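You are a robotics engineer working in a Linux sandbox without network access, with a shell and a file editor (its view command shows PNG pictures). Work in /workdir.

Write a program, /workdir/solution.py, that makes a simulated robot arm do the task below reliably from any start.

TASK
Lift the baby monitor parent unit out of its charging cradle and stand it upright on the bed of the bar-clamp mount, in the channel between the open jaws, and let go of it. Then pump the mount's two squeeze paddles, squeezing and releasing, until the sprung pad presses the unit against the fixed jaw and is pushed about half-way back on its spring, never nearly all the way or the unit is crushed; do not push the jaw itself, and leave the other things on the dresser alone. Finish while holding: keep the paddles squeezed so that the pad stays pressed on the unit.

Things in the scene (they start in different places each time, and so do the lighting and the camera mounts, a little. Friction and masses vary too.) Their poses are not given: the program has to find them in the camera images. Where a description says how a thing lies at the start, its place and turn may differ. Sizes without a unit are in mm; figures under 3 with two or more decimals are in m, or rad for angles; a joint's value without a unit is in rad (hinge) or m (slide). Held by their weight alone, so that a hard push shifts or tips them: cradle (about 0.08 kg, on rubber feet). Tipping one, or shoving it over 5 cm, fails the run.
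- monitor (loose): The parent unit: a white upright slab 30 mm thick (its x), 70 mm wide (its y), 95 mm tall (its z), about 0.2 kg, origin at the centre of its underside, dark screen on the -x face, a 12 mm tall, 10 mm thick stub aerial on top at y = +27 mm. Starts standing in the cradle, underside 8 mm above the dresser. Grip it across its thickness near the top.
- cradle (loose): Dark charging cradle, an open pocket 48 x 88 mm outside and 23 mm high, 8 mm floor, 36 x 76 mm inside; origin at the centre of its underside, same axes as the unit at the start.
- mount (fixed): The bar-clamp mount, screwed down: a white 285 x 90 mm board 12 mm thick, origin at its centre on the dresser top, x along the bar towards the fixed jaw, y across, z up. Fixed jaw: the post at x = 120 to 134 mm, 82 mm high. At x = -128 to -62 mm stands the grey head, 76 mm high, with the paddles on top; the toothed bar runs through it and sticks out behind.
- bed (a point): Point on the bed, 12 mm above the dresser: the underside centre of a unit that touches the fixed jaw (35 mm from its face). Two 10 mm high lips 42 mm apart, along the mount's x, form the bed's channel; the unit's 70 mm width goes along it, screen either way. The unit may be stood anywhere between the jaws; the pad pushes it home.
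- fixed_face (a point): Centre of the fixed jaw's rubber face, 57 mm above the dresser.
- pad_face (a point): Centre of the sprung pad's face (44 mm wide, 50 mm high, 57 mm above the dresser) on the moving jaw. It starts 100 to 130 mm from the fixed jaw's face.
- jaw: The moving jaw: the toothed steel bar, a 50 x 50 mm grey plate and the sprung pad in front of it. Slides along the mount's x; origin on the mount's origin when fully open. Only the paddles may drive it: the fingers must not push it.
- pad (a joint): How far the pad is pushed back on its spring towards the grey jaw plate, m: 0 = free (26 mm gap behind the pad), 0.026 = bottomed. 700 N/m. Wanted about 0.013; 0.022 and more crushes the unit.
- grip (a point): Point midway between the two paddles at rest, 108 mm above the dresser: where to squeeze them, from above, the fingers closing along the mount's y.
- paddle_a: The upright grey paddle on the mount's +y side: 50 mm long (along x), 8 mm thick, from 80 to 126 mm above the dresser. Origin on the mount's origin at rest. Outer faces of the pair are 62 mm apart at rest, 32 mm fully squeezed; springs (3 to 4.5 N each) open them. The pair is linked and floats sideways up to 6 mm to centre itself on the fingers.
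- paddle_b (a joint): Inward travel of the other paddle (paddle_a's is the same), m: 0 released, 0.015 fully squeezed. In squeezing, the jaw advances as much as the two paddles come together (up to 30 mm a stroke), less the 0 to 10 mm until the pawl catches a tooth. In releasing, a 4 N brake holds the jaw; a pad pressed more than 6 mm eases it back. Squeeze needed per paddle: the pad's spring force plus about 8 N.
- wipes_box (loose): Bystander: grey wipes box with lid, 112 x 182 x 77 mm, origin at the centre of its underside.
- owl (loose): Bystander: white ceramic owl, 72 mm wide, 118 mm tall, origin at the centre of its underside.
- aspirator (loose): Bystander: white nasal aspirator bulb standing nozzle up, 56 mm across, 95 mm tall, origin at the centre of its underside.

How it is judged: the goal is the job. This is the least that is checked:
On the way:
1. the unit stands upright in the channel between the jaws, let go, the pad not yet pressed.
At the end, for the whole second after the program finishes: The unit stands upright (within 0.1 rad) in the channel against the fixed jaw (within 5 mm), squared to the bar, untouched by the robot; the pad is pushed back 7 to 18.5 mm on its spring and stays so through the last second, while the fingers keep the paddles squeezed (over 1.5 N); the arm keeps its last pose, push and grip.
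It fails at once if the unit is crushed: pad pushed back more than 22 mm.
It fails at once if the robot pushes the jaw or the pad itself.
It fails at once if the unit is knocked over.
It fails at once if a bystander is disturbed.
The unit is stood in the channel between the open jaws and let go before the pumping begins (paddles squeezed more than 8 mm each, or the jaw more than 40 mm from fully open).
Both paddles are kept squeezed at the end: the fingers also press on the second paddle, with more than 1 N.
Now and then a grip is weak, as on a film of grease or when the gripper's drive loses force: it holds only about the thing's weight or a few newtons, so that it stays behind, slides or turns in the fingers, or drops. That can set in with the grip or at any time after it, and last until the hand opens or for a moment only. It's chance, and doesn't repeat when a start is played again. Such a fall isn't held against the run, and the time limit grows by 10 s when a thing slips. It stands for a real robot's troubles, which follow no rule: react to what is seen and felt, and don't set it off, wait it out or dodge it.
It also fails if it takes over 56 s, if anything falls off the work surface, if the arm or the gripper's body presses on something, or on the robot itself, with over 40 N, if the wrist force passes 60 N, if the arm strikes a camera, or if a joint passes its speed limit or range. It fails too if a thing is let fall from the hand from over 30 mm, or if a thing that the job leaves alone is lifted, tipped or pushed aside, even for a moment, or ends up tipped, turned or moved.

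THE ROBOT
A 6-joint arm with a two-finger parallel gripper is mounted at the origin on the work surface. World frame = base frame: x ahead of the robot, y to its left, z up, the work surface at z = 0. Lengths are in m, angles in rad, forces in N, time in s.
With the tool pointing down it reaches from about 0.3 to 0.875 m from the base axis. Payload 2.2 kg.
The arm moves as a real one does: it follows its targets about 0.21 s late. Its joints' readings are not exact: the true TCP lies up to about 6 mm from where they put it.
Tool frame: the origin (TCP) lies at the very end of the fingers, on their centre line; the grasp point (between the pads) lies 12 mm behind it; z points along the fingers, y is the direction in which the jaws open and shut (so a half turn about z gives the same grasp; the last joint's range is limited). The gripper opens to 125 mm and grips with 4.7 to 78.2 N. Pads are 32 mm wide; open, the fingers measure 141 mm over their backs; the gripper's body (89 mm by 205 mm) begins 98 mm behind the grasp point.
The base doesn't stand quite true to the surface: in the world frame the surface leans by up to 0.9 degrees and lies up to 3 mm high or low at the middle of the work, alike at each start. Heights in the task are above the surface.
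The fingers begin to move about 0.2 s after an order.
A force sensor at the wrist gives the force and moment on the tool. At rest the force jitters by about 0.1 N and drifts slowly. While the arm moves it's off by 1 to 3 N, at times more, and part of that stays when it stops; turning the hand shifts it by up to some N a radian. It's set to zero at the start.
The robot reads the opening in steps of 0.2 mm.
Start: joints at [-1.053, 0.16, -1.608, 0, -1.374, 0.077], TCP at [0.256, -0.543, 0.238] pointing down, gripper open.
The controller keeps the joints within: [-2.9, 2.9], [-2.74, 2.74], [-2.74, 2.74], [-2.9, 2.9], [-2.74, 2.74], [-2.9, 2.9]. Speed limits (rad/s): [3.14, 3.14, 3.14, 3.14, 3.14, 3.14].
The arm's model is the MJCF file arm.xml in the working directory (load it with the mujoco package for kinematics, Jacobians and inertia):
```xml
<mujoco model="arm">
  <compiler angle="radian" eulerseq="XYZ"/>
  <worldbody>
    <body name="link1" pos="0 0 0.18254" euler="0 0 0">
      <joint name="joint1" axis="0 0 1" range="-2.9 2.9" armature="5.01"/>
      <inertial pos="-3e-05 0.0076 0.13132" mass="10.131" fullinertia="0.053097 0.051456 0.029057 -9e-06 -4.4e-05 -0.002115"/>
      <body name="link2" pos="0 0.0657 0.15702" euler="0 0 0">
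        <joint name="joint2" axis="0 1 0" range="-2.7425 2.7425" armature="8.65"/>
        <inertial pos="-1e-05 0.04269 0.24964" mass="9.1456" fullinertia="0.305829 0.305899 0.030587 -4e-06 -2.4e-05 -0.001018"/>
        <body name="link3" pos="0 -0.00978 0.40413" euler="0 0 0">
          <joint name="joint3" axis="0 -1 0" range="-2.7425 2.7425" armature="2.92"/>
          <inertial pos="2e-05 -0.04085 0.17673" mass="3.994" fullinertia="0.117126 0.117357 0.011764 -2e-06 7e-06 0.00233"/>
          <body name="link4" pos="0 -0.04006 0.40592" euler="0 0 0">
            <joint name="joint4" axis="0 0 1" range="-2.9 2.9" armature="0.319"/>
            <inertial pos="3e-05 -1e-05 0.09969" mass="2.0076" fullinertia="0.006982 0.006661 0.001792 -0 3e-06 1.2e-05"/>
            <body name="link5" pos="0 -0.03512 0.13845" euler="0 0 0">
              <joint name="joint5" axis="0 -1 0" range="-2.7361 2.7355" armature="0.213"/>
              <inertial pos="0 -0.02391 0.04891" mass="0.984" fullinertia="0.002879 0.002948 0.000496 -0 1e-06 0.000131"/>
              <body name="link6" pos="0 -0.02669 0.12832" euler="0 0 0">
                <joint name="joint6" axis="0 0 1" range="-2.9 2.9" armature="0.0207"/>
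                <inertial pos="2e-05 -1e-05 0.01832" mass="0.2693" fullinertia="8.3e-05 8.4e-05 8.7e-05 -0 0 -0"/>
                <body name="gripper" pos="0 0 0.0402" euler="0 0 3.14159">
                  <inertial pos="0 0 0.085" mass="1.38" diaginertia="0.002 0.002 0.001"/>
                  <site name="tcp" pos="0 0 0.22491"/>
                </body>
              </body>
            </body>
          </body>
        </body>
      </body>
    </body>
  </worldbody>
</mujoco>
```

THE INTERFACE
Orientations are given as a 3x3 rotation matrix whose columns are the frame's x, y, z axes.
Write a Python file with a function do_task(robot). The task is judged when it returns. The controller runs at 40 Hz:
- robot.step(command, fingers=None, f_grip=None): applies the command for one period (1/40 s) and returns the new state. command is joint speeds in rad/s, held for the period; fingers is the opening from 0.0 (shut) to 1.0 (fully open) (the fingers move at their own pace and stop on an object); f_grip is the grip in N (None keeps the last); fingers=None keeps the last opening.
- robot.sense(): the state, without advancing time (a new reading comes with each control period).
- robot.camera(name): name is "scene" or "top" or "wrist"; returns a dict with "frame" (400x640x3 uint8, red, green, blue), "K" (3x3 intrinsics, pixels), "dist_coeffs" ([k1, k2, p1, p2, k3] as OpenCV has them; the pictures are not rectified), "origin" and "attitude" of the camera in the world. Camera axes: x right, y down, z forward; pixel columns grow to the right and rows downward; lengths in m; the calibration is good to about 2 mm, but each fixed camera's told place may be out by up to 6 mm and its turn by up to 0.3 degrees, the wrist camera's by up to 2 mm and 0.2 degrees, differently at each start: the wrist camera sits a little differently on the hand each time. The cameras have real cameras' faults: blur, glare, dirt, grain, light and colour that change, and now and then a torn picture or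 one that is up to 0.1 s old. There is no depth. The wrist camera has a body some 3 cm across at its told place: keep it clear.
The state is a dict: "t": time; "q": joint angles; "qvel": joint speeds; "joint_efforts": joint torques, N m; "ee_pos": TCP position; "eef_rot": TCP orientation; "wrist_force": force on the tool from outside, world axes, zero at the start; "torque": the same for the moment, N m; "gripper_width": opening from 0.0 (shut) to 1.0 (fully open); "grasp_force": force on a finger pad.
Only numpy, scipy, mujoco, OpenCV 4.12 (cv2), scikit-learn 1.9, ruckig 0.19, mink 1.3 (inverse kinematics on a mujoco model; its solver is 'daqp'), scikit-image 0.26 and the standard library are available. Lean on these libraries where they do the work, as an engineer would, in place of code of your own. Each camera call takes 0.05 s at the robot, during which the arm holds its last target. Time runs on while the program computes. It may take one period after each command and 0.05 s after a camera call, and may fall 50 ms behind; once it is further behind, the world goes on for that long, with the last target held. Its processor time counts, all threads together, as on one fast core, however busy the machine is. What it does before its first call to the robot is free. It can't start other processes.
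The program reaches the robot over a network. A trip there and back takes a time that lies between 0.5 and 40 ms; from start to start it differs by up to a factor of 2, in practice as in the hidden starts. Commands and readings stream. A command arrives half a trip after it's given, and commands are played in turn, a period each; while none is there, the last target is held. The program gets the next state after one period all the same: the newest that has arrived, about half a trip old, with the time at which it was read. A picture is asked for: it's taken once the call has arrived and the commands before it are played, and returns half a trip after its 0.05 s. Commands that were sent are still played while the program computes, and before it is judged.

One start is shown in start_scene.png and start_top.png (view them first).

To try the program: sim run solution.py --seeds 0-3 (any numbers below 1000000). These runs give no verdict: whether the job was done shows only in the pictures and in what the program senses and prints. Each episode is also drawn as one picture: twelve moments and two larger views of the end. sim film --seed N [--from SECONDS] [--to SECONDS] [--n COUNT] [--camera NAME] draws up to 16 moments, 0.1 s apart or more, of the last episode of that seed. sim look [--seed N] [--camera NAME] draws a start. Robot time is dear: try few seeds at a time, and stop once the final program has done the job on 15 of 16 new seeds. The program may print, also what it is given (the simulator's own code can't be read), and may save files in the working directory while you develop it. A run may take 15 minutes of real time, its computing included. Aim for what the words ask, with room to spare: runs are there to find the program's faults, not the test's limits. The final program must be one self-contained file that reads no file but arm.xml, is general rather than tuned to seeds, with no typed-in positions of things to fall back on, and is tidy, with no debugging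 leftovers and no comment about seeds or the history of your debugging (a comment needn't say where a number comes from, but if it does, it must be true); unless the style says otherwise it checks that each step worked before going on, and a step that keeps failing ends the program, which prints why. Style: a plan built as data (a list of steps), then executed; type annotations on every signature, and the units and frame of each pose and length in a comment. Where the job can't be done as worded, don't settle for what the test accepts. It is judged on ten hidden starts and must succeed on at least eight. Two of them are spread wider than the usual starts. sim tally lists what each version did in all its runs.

View /workdir/start_scene.png

View /workdir/start_top.png

```bash
cd /workdir; ls -la; cat arm.xml | head -5; sim --help; sim run --help; sim look --help; sim film --help; nproc; python -V
```

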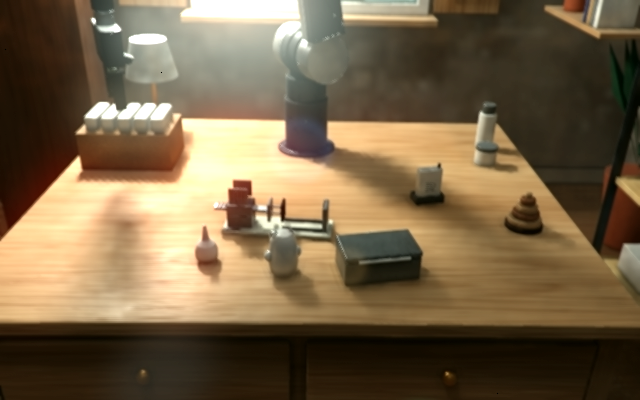

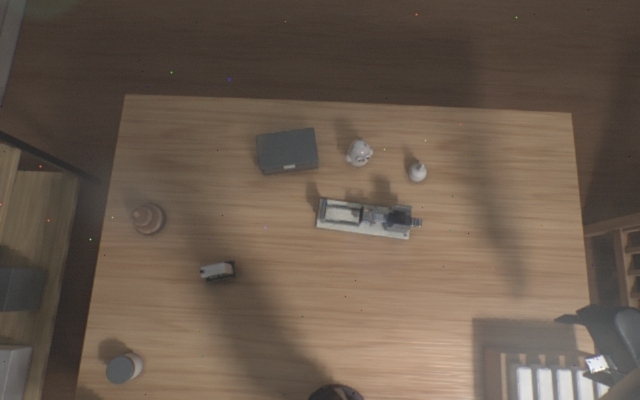

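```text
total 508
drwxr-xr-x  3 agent agent   4096 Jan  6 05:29 .
drwxr-xr-x 23 root  root    4096 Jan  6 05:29 ..
-rw-r--r--  1 agent agent   2096 Jan  1  1970 arm.xml
drwxr-xr-x  2 agent agent   4096 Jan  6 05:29 pics
-rw-r--r--  1 agent agent 216089 Jan  1  1970 start_scene.png
-rw-r--r--  1 agent agent 283528 Jan  1  1970 start_top.png
<mujoco model="arm">
  <compiler angle="radian" eulerseq="XYZ"/>
  <worldbody>
    <body name="link1" pos="0 0 0.18254" euler="0 0 0">
      <joint name="joint1" axis="0 0 1" range="-2.9 2.9" armature="5.01"/>
usage: sim [-h] {run,look,film,tally} ...

positional arguments:
  {run,look,film,tally}

options:
  -h, --help            show this help message and exit
usage: sim run [-h] [--seeds SEEDS] [--film] program

positional arguments:
  program

options:
  -h, --help     show this help message and exit
  --seeds SEEDS
  --film
usage: sim look [-h] [--seed SEED] [--camera CAMERA]

options:
  -h, --help       show this help message and exit
  --seed SEED
  --camera CAMERA
usage: sim film [-h] [--seed SEED] [--from START] [--to STOP] [--n N]
                [--camera CAMERA]

options:
  -h, --help       show this help message and exit
  --seed SEED
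  --from START
  --to STOP
  --n N
  --camera CAMERA
4
Python 3.13.15
```

```bash
cd /workdir; for s in 0 1 2 3; do sim look --seed $s; done; sim look --seed 0 --camera wrist; sim tally; ls pics
```

```text
picture: /workdir/pics/look_1.png
picture: /workdir/pics/look_2.png
picture: /workdir/pics/look_3.png
picture: /workdir/pics/look_4.png
picture: /workdir/pics/look_5.png
no runs yet
look_1.png
look_2.png
look_3.png
look_4.png
look_5.png
```

View /workdir/pics/look_1.png

View /workdir/pics/look_2.png

View /workdir/pics/look_5.png

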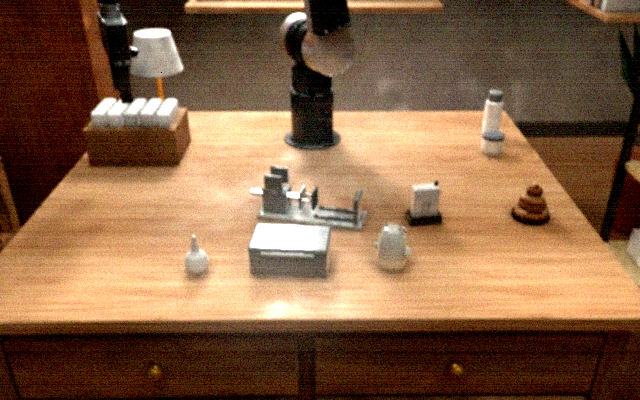

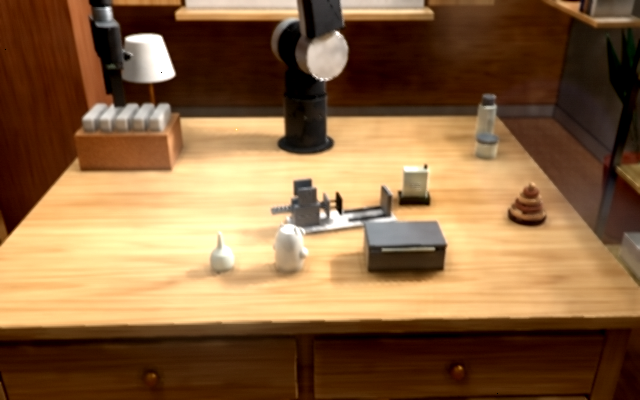

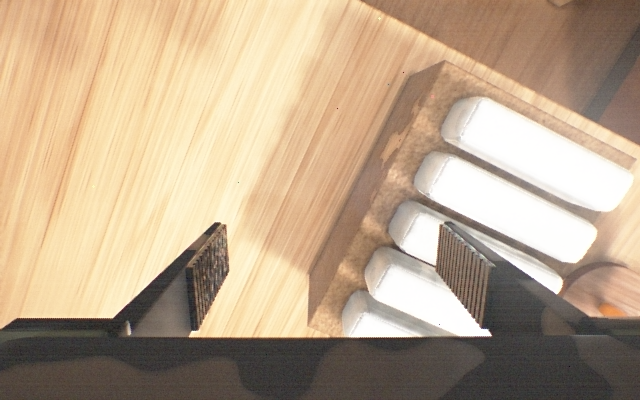

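```bash
cd /workdir; for s in 0 1 2 3 4 5 6 7 8 9 10 11; do sim look --seed $s --camera top; done; python -c "
import cv2,numpy as np
ims=[cv2.imread(f'pics/look_{i}.png') for i in range(6,18)]
cv2.imwrite('m.png',np.vstack([np.hstack(ims[i:i+3]) for i in range(0,12,3)]))"
```

View /workdir/m.png

```text
picture: /workdir/pics/look_6.png
picture: /workdir/pics/look_7.png
picture: /workdir/pics/look_8.png
picture: /workdir/pics/look_9.png
picture: /workdir/pics/look_10.png
picture: /workdir/pics/look_11.png
picture: /workdir/pics/look_12.png
picture: /workdir/pics/look_13.png
picture: /workdir/pics/look_14.png
picture: /workdir/pics/look_15.png
picture: /workdir/pics/look_16.png
picture: /workdir/pics/look_17.png
```

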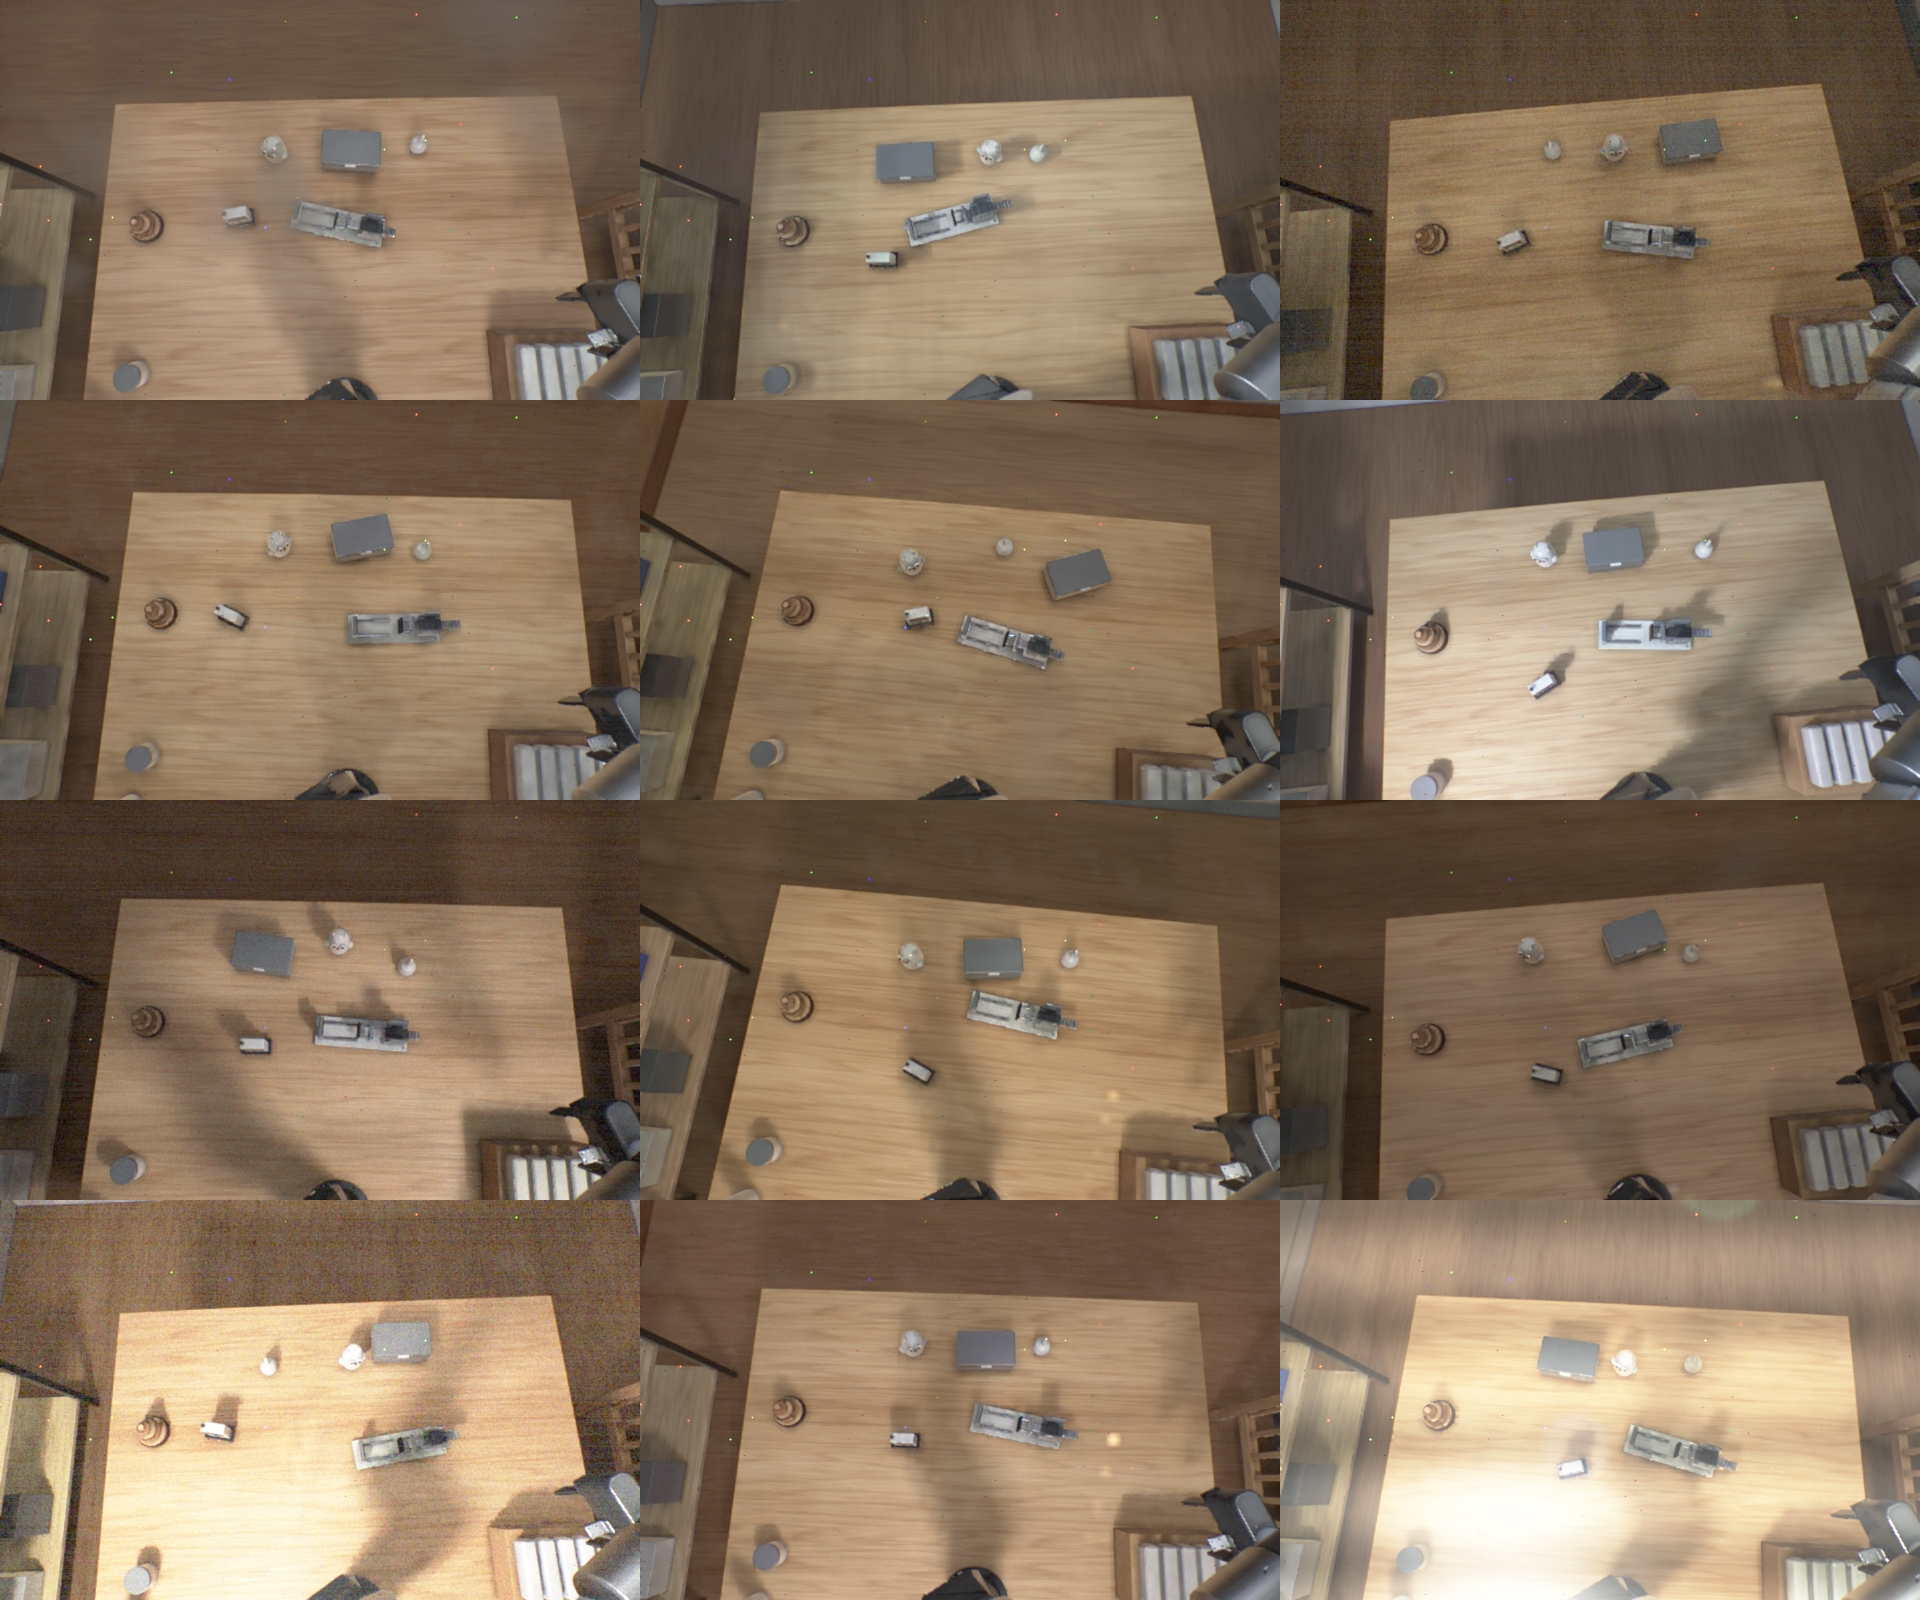

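```bash
cd /workdir; mkdir -p data; cat > probe.py <<'E'
import numpy as np, pickle, time
def do_task(robot):
    s=robot.sense(); print(s)
    d={'s':s}
    for n in ['top','scene','wrist']:
        c=robot.camera(n); d[n]=c
        print(n,{k:np.round(v,4).tolist() for k,v in c.items() if k!='frame'})
    R=np.array(s['eef_rot']); c=d['wrist']
    print(R.T@(np.array(c['origin'])-s['ee_pos']), R.T@np.array(c['attitude']))
    pickle.dump(d,open('data/probe_%d.pkl'%int(time.time()*1000),'wb'))
E
sim run probe.py --seeds 0; ls data
```

```text
seed 0: ran (1.5 s)
  peaks (forces smoothed over 0.04 s; joint_speed as a share of its limit): {'wrist_N': 0.15, 'joint_speed': 0.0}
  printed:
    {'t': 0.0, 'q': array([-1.05331604,  0.16011726, -1.60788605,  0.00243102, -1.37414136,
            0.07669121]), 'qvel': array([ 0.000984  , -0.00060497, -0.00080958, -0.0004471 , -0.00149431,
           -0.00012972]), 'joint_efforts': array([ 2.43719357e-01, -4.36898549e+01,  3.41128508e+01, -1.81640053e+00,
            7.01343314e-02,  3.35144198e-03]), 'ee_pos': array([ 0.25670963, -0.54197379,  0.23828537]), 'eef_rot': array([[ 4.26223671e-01, -9.04616021e-01,  1.79920396e-03],
           [-9.04617513e-01, -4.26221075e-01,  1.65866024e-03],
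           [-7.33591985e-04, -2.33455167e-03, -9.99997006e-01]]), 'wrist_force': array([0., 0., 0.]), 'torque': array([-3.62051174e-05, -5.09417568e-04,  3.08151985e-04]), 'grasp_force': 0.0, 'gripper_width': 0.9999520153550864}
    top {'K': [[392.7, 0.0, 324.58], [0.0, 392.06, 202.39], [0.0, 0.0, 1.0]], 'dist_coeffs': [-0.054, 0.0604, -0.0001, 0.0004, -0.0197], 'origin': [0.3553, 0.0489, 1.2037], 'attitude': [[-0.0242, -0.9763, 0.2151], [-0.9997, 0.0245, -0.0015], [-0.0038, -0.215, -0.9766]]}
    scene {'K': [[604.5, 0.0, 332.2], [0.0, 604.5, 199.0], [0.0, 0.0, 1.0]], 'dist_coeffs': [0.0327, 0.0, 0.0, 0.0, 0.0], 'origin': [1.9772, 0.0372, 0.8123], 'attitude': [[0.0159, 0.4638, -0.8858], [0.9998, -0.0001, 0.0179], [0.0082, -0.8859, -0.4637]]}
    wrist {'K': [[362.9, 0.0, 312.55], [0.0, 361.9, 201.7667], [0.0, 0.0, 1.0]], 'dist_coeffs': [-0.0515, 0.0546, -0.0006, 0.0004, -0.0178], 'origin': [0.2984, -0.6059, 0.443], 'attitude': [[-0.9046, -0.4146, -0.0992], [-0.4263, 0.8785, 0.2157], [-0.0023, 0.2374, -0.9714]]}
    [ 0.07541198 -0.01098462 -0.20476516] [[ 6.28377204e-05 -9.71574900e-01 -2.36732360e-01]
     [ 9.99999997e-01  4.92396838e-05  6.33528910e-05]
     [-4.98954521e-05 -2.36732363e-01  9.71574900e-01]]
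1 run
probe_1799213423734.pkl
```

```bash
cd /workdir; rm data/*; cat > probe.py <<'E'
import numpy as np, pickle, time
def do_task(robot):
    s=robot.sense()
    d={'s':s}
    for n in ['top','scene','wrist']:
        d[n]=[robot.camera(n) for _ in range(2)]
    pickle.dump(d,open('data/probe_%d.pkl'%int(time.time()*1000),'wb'))
E
sim run probe.py --seeds 0-11 | grep -v peaks; ls data; python - <<'E'
import pickle,glob,numpy as np
for f in sorted(glob.glob('/workdir/data/probe*')):
    d=pickle.load(open(f,'rb')); s=d['s']; c=d['wrist'][0]; R=s['eef_rot']
    print(np.round(R.T@(c['origin']-s['ee_pos']),4), np.round((R.T@c['attitude'])[:,2],3), np.round(d['top'][0]['origin'],3), c['K'][0][0])
E
```

```text
seed 0: ran (1.71 s)
seed 1: ran (1.69 s)
seed 2: ran (1.7 s)
seed 3: ran (1.68 s)
seed 4: ran (1.71 s)
seed 5: ran (1.67 s)
seed 6: ran (1.72 s)
seed 7: ran (1.67 s)
seed 8: ran (1.7 s)
seed 9: ran (1.72 s)
seed 10: ran (1.68 s)
seed 11: ran (1.72 s)
12 run
probe_1799213468801.pkl
probe_1799213469161.pkl
probe_1799213469358.pkl
probe_1799213469542.pkl
probe_1799213473506.pkl
probe_1799213474071.pkl
probe_1799213474765.pkl
probe_1799213474978.pkl
probe_1799213478497.pkl
probe_1799213479300.pkl
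probe_1799213479468.pkl
probe_1799213480131.pkl
[ 0.0754 -0.011  -0.2048] [-0.237  0.     0.972] [0.355 0.049 1.204] 362.90000000000003
[ 0.0754 -0.011  -0.2048] [-0.237  0.     0.972] [0.348 0.076 1.232] 362.90000000000003
[ 0.0754 -0.011  -0.2048] [-0.237  0.     0.972] [0.363 0.06  1.231] 362.90000000000003
[ 0.0754 -0.011  -0.2048] [-0.237  0.     0.972] [0.337 0.059 1.226] 362.90000000000003
[ 0.0754 -0.011  -0.2048] [-0.237  0.     0.972] [0.34  0.047 1.227] 362.90000000000003
[ 0.0754 -0.011  -0.2048] [-0.237  0.     0.972] [0.376 0.044 1.217] 362.90000000000003
[ 0.0754 -0.011  -0.2048] [-0.237  0.     0.972] [0.336 0.05  1.208] 362.90000000000003
[ 0.0754 -0.0109 -0.2048] [-0.237  0.     0.972] [0.349 0.07  1.215] 362.90000000000003
[ 0.0754 -0.011  -0.2048] [-0.237  0.     0.972] [0.368 0.068 1.222] 362.90000000000003
[ 0.0754 -0.011  -0.2048] [-0.237  0.     0.972] [0.375 0.052 1.234] 362.90000000000003
[ 0.0754 -0.011  -0.2048] [-0.237  0.     0.972] [0.348 0.059 1.23 ] 362.90000000000003
[ 0.0754 -0.011  -0.2048] [-0.237  0.     0.972] [0.345 0.051 1.235] 362.90000000000003
```

```bash
cd /workdir; cat > ortho.py <<'E'
import pickle,glob,numpy as np,cv2
def proj(c,P):
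    p=(P-c['origin'])@np.array(c['attitude']); x=p[...,0]/p[...,2]; y=p[...,1]/p[...,2]
    k1,k2,p1,p2,k3=c['dist_coeffs']; r=x*x+y*y; f=1+r*(k1+r*(k2+r*k3)); K=np.array(c['K'])
    return np.stack([K[0,0]*(x*f+2*p1*x*y+p2*(r+2*x*x))+K[0,2],K[1,1]*(y*f+p1*(r+2*y*y)+2*p2*x*y)+K[1,2]],-1)
if __name__=='__main__':
  out=[]
  X,Y=np.meshgrid(np.arange(0.95,0.2,-0.003),np.arange(0.6,-0.45,-0.003),indexing='ij')
  for f in sorted(glob.glob('/workdir/data/probe*')):
    d=pickle.load(open(f,'rb')); c=d['top'][0]
    uv=proj(c,np.stack([X,Y,0*X+.04],-1)).astype('f4')
    im=cv2.remap(c['frame'],uv[...,0],uv[...,1],cv2.INTER_LINEAR)
    g=cv2.GaussianBlur(im.astype('f4'),(0,0),1.0)+4
    ch=np.log(g[...,0]/g[...,2]); m=np.median(ch)
    v=np.clip((m-ch)/m,0,1)
    out.append(np.hstack([im[...,::-1],cv2.cvtColor((v*255).astype('u1'),cv2.COLOR_GRAY2BGR)]))
  cv2.imwrite('m.png',np.vstack([np.hstack(out[i:i+3]) for i in range(0,12,3)]))
E
python ortho.py
```

View /workdir/m.png

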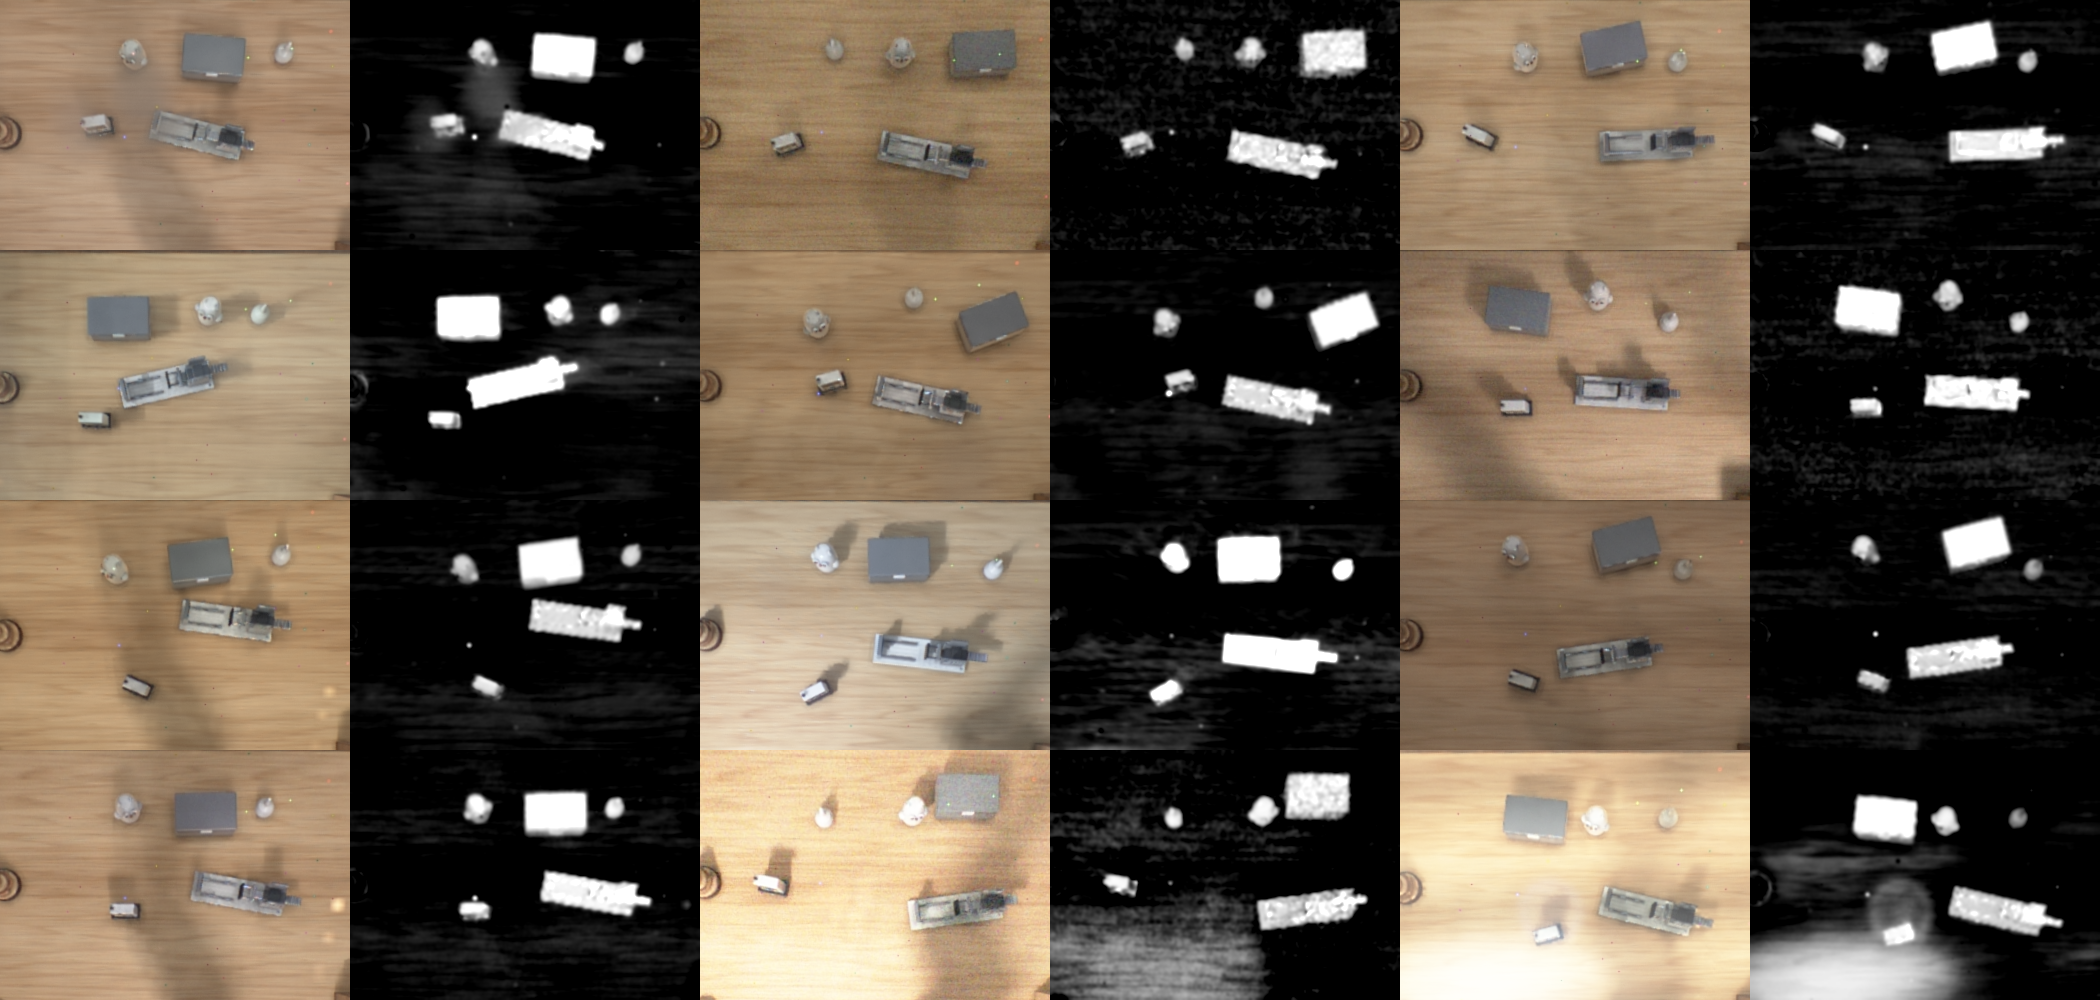

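```bash
cd /workdir; cat > survey.py <<'E'
import numpy as np, pickle, time, cv2, mujoco, mink
from ruckig import Ruckig, InputParameter, Trajectory
from scipy.spatial.transform import Rotation as Rot
DT=1/40
def proj(c,P):
    p=(P-c['origin'])@np.array(c['attitude']); x=p[...,0]/p[...,2]; y=p[...,1]/p[...,2]
    k1,k2,p1,p2,k3=c['dist_coeffs']; r=x*x+y*y; f=1+r*(k1+r*(k2+r*k3)); K=np.array(c['K'])
    return np.stack([K[0,0]*(x*f+2*p1*x*y+p2*(r+2*x*x))+K[0,2],K[1,1]*(y*f+p1*(r+2*y*y)+2*p2*x*y)+K[1,2]],-1)
def coarse(c):
    X,Y=np.meshgrid(np.arange(0.25,0.9,0.004),np.arange(-0.4,0.55,0.004),indexing='ij')
    uv=proj(c,np.stack([X,Y,0*X+.04],-1)).astype('f4')
    im=cv2.remap(c['frame'],uv[...,0],uv[...,1],cv2.INTER_LINEAR)
    g=cv2.GaussianBlur(im.astype('f4'),(0,0),1.0)+4
    ch=np.log(g[...,0]/g[...,2]); m=np.median(ch)
    v=np.clip((m-ch)/m,0,1).astype('f4')
    res=[]
    for L,W,n in((.3,.095,50),(.085,.048,18)):
        best=(-1,)
        a,b=np.meshgrid(np.arange(-n,n+1)*.004,np.arange(-n,n+1)*.004,indexing='ij')
        for th in np.radians(np.arange(0,180,5)):
            u=a*np.cos(th)+b*np.sin(th); w=-a*np.sin(th)+b*np.cos(th)
            i=(abs(u)<L/2)&(abs(w)<W/2); o=(abs(u)<L/2+.02)&(abs(w)<W/2+.02)&~i
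            r=cv2.filter2D(v,-1,(i/i.sum()-o/o.sum()).astype('f4'))
            if n==18: r[X>.66]=0; r[Y<res[0][2]+.15]=0
            k=np.unravel_index(r.argmax(),r.shape)
            if r[k]>best[0]: best=(r[k],X[k],Y[k],th)
        res.append(best)
    return res
def rot(yaw,tilt): return Rot.from_euler('ZY',[yaw,-tilt]).as_matrix()@np.diag([1,-1,-1])
class Arm:
    def __init__(s,robot):
        s.m=mujoco.MjModel.from_xml_path('arm.xml'); s.c=mink.Configuration(s.m)
        s.task=mink.FrameTask('tcp','site',1.,1.)
        s.r=robot; s.s=robot.sense(); s.q=s.s['q'].copy(); s.c.update(s.q)
        R=s.s['eef_rot']; s.pose=np.r_[s.s['ee_pos'],np.arctan2(R[1,0],R[0,0]),0]; s.log=[]
    def go(s,p,**k):
        s.task.set_target(mink.SE3.from_rotation_and_translation(mink.SO3.from_matrix(rot(p[3],p[4])),p[:3]))
        for _ in range(2): s.c.integrate_inplace(mink.solve_ik(s.c,[s.task],DT,'daqp',1e-6,limits=[]),DT)
        v=(s.c.q-s.q)/DT; s.q=s.c.q.copy(); s.pose=np.array(p); s.s=s.r.step(v,**k); s.log.append((s.pose,s.q,s.s))
    def move(s,p,v=.5):
        i=InputParameter(5); i.current_position=s.pose.tolist(); i.target_position=list(p)
        i.max_velocity=[v,v,v,1.5,1]; i.max_acceleration=[1.2]*3+[4,3]; i.max_jerk=[8]*3+[25,20]
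        t=Trajectory(5); Ruckig(5).calculate(i,t)
        for x in np.arange(DT,t.duration+DT,DT): s.go(np.array(t.at_time(min(x,t.duration))[0]))
    def wait(s,T,**k):
        for _ in range(int(T/DT)): s.go(s.pose,**k)
def do_task(robot):
    a=Arm(robot); d={'top':robot.camera('top'),'scene':robot.camera('scene'),'v':[]}
    mo,un=coarse(d['top']); print(mo,un,robot.sense()['t']); d['mo']=mo; d['un']=un
    def view(o,dx,dy,z,tilt=0,dyaw=0):
        th=o[3]; a.move([o[1]+dx*np.cos(th)-dy*np.sin(th),o[2]+dx*np.sin(th)+dy*np.cos(th),z,th+dyaw,tilt]); a.wait(.6)
        d['v'].append((robot.camera('wrist'),a.s)); print(a.s['t'],np.round(a.s['ee_pos']-a.pose[:3],4),np.round(a.s['q'],2),np.round(a.s['wrist_force'],2))
    a.move(a.pose+[0,0,.04,0,0])
    view(mo,-.03,0,.2); view(mo,-.08,0,.15); view(mo,.09,0,.15); view(mo,0,.12,.15,0,-1.2)
    view(un,-.03,0,.18); view(un,0,0,.135)
    a.wait(1.2,fingers=0.,f_grip=20)
    d['v'].append((robot.camera('wrist'),a.s))
    a.wait(1.2,fingers=.5,f_grip=20)
    d['v'].append((robot.camera('wrist'),a.s))
    d['log']=a.log
    pickle.dump(d,open('data/survey_%d.pkl'%int(time.time()*1000),'wb'))
E
python - <<'E'
import sys; sys.path.insert(0,'/workdir')
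import survey,pickle,glob,numpy as np
for f in sorted(glob.glob('/workdir/data/probe*')):
    d=pickle.load(open(f,'rb')); print(np.round(survey.coarse(d['top'][0]),3).tolist())
E
sim run survey.py --seeds 1
```

```text
[[0.681, 0.546, 0.004, 1.309], [0.458, 0.582, 0.308, 1.396]]
[[0.714, 0.486, -0.08, 1.396], [0.505, 0.526, 0.34, 1.745]]
[[0.723, 0.518, -0.14, 1.571], [0.542, 0.55, 0.372, 1.134]]
[[0.775, 0.554, 0.1, 1.833], [0.701, 0.442, 0.316, 1.571]]
[[0.681, 0.502, -0.064, 1.396], [0.522, 0.566, 0.212, 1.571]]
[[0.781, 0.522, -0.072, 1.484], [0.687, 0.482, 0.252, 1.571]]
[[0.687, 0.59, -0.084, 1.484], [0.598, 0.394, 0.192, 1.134]]
[[0.785, 0.494, -0.06, 1.484], [0.724, 0.374, 0.256, 2.094]]
[[0.709, 0.482, -0.02, 1.745], [0.579, 0.41, 0.232, 1.134]]
[[0.777, 0.522, -0.116, 1.396], [0.672, 0.47, 0.228, 1.571]]
[[0.682, 0.474, -0.172, 1.745], [0.609, 0.55, 0.392, 1.309]]
[[0.688, 0.466, -0.144, 1.309], [0.396, 0.398, 0.152, 1.833]]
seed 1: ran (15.57 s, 0.12 s of it while the program computed)
  peaks (forces smoothed over 0.04 s; joint_speed as a share of its limit): {'wrist_N': 1.95, 'joint_speed': 0.42}
  printed:
    (np.float32(0.7749956), np.float64(0.5540000000000003), np.float64(0.10000000000000042), np.float64(1.8325957145940461)) (np.float32(0.7013127), np.float64(0.44200000000000017), np.float64(0.3160000000000006), np.float64(1.5707963267948966)) 0.2417
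    3.8917 [ 0.0002 -0.0016  0.0005] [ 0.21  0.1  -1.75 -0.   -1.29 -1.63] [-0.55  0.46 -0.09]
    5.1333 [ 0.0005 -0.0004  0.0006] [ 0.12  0.16 -1.78 -0.   -1.2  -1.71] [-0.21  0.7   0.19]
    6.6917 [ 0.0008 -0.0014  0.0002] [ 0.42  0.13 -1.81 -0.   -1.2  -1.41] [-0.44  0.33  0.44]
    8.6833 [ 0.0007 -0.0005  0.0001] [ 0.26 -0.17 -2.1  -0.   -1.2  -0.37] [-0.01  0.62 -0.03]
    10.5 [ 0.0009 -0.0012  0.0002] [ 0.66  0.02 -1.87 -0.   -1.25 -0.91] [-0.13  0.42  0.01]
    11.7167 [ 0.0009 -0.0007  0.0005] [ 0.71  0.1  -1.87 -0.   -1.17 -0.87] [-0.22  0.16  0.15]
seed 1 drawn, picture: /workdir/pics/film_14_1.png
1 run
```

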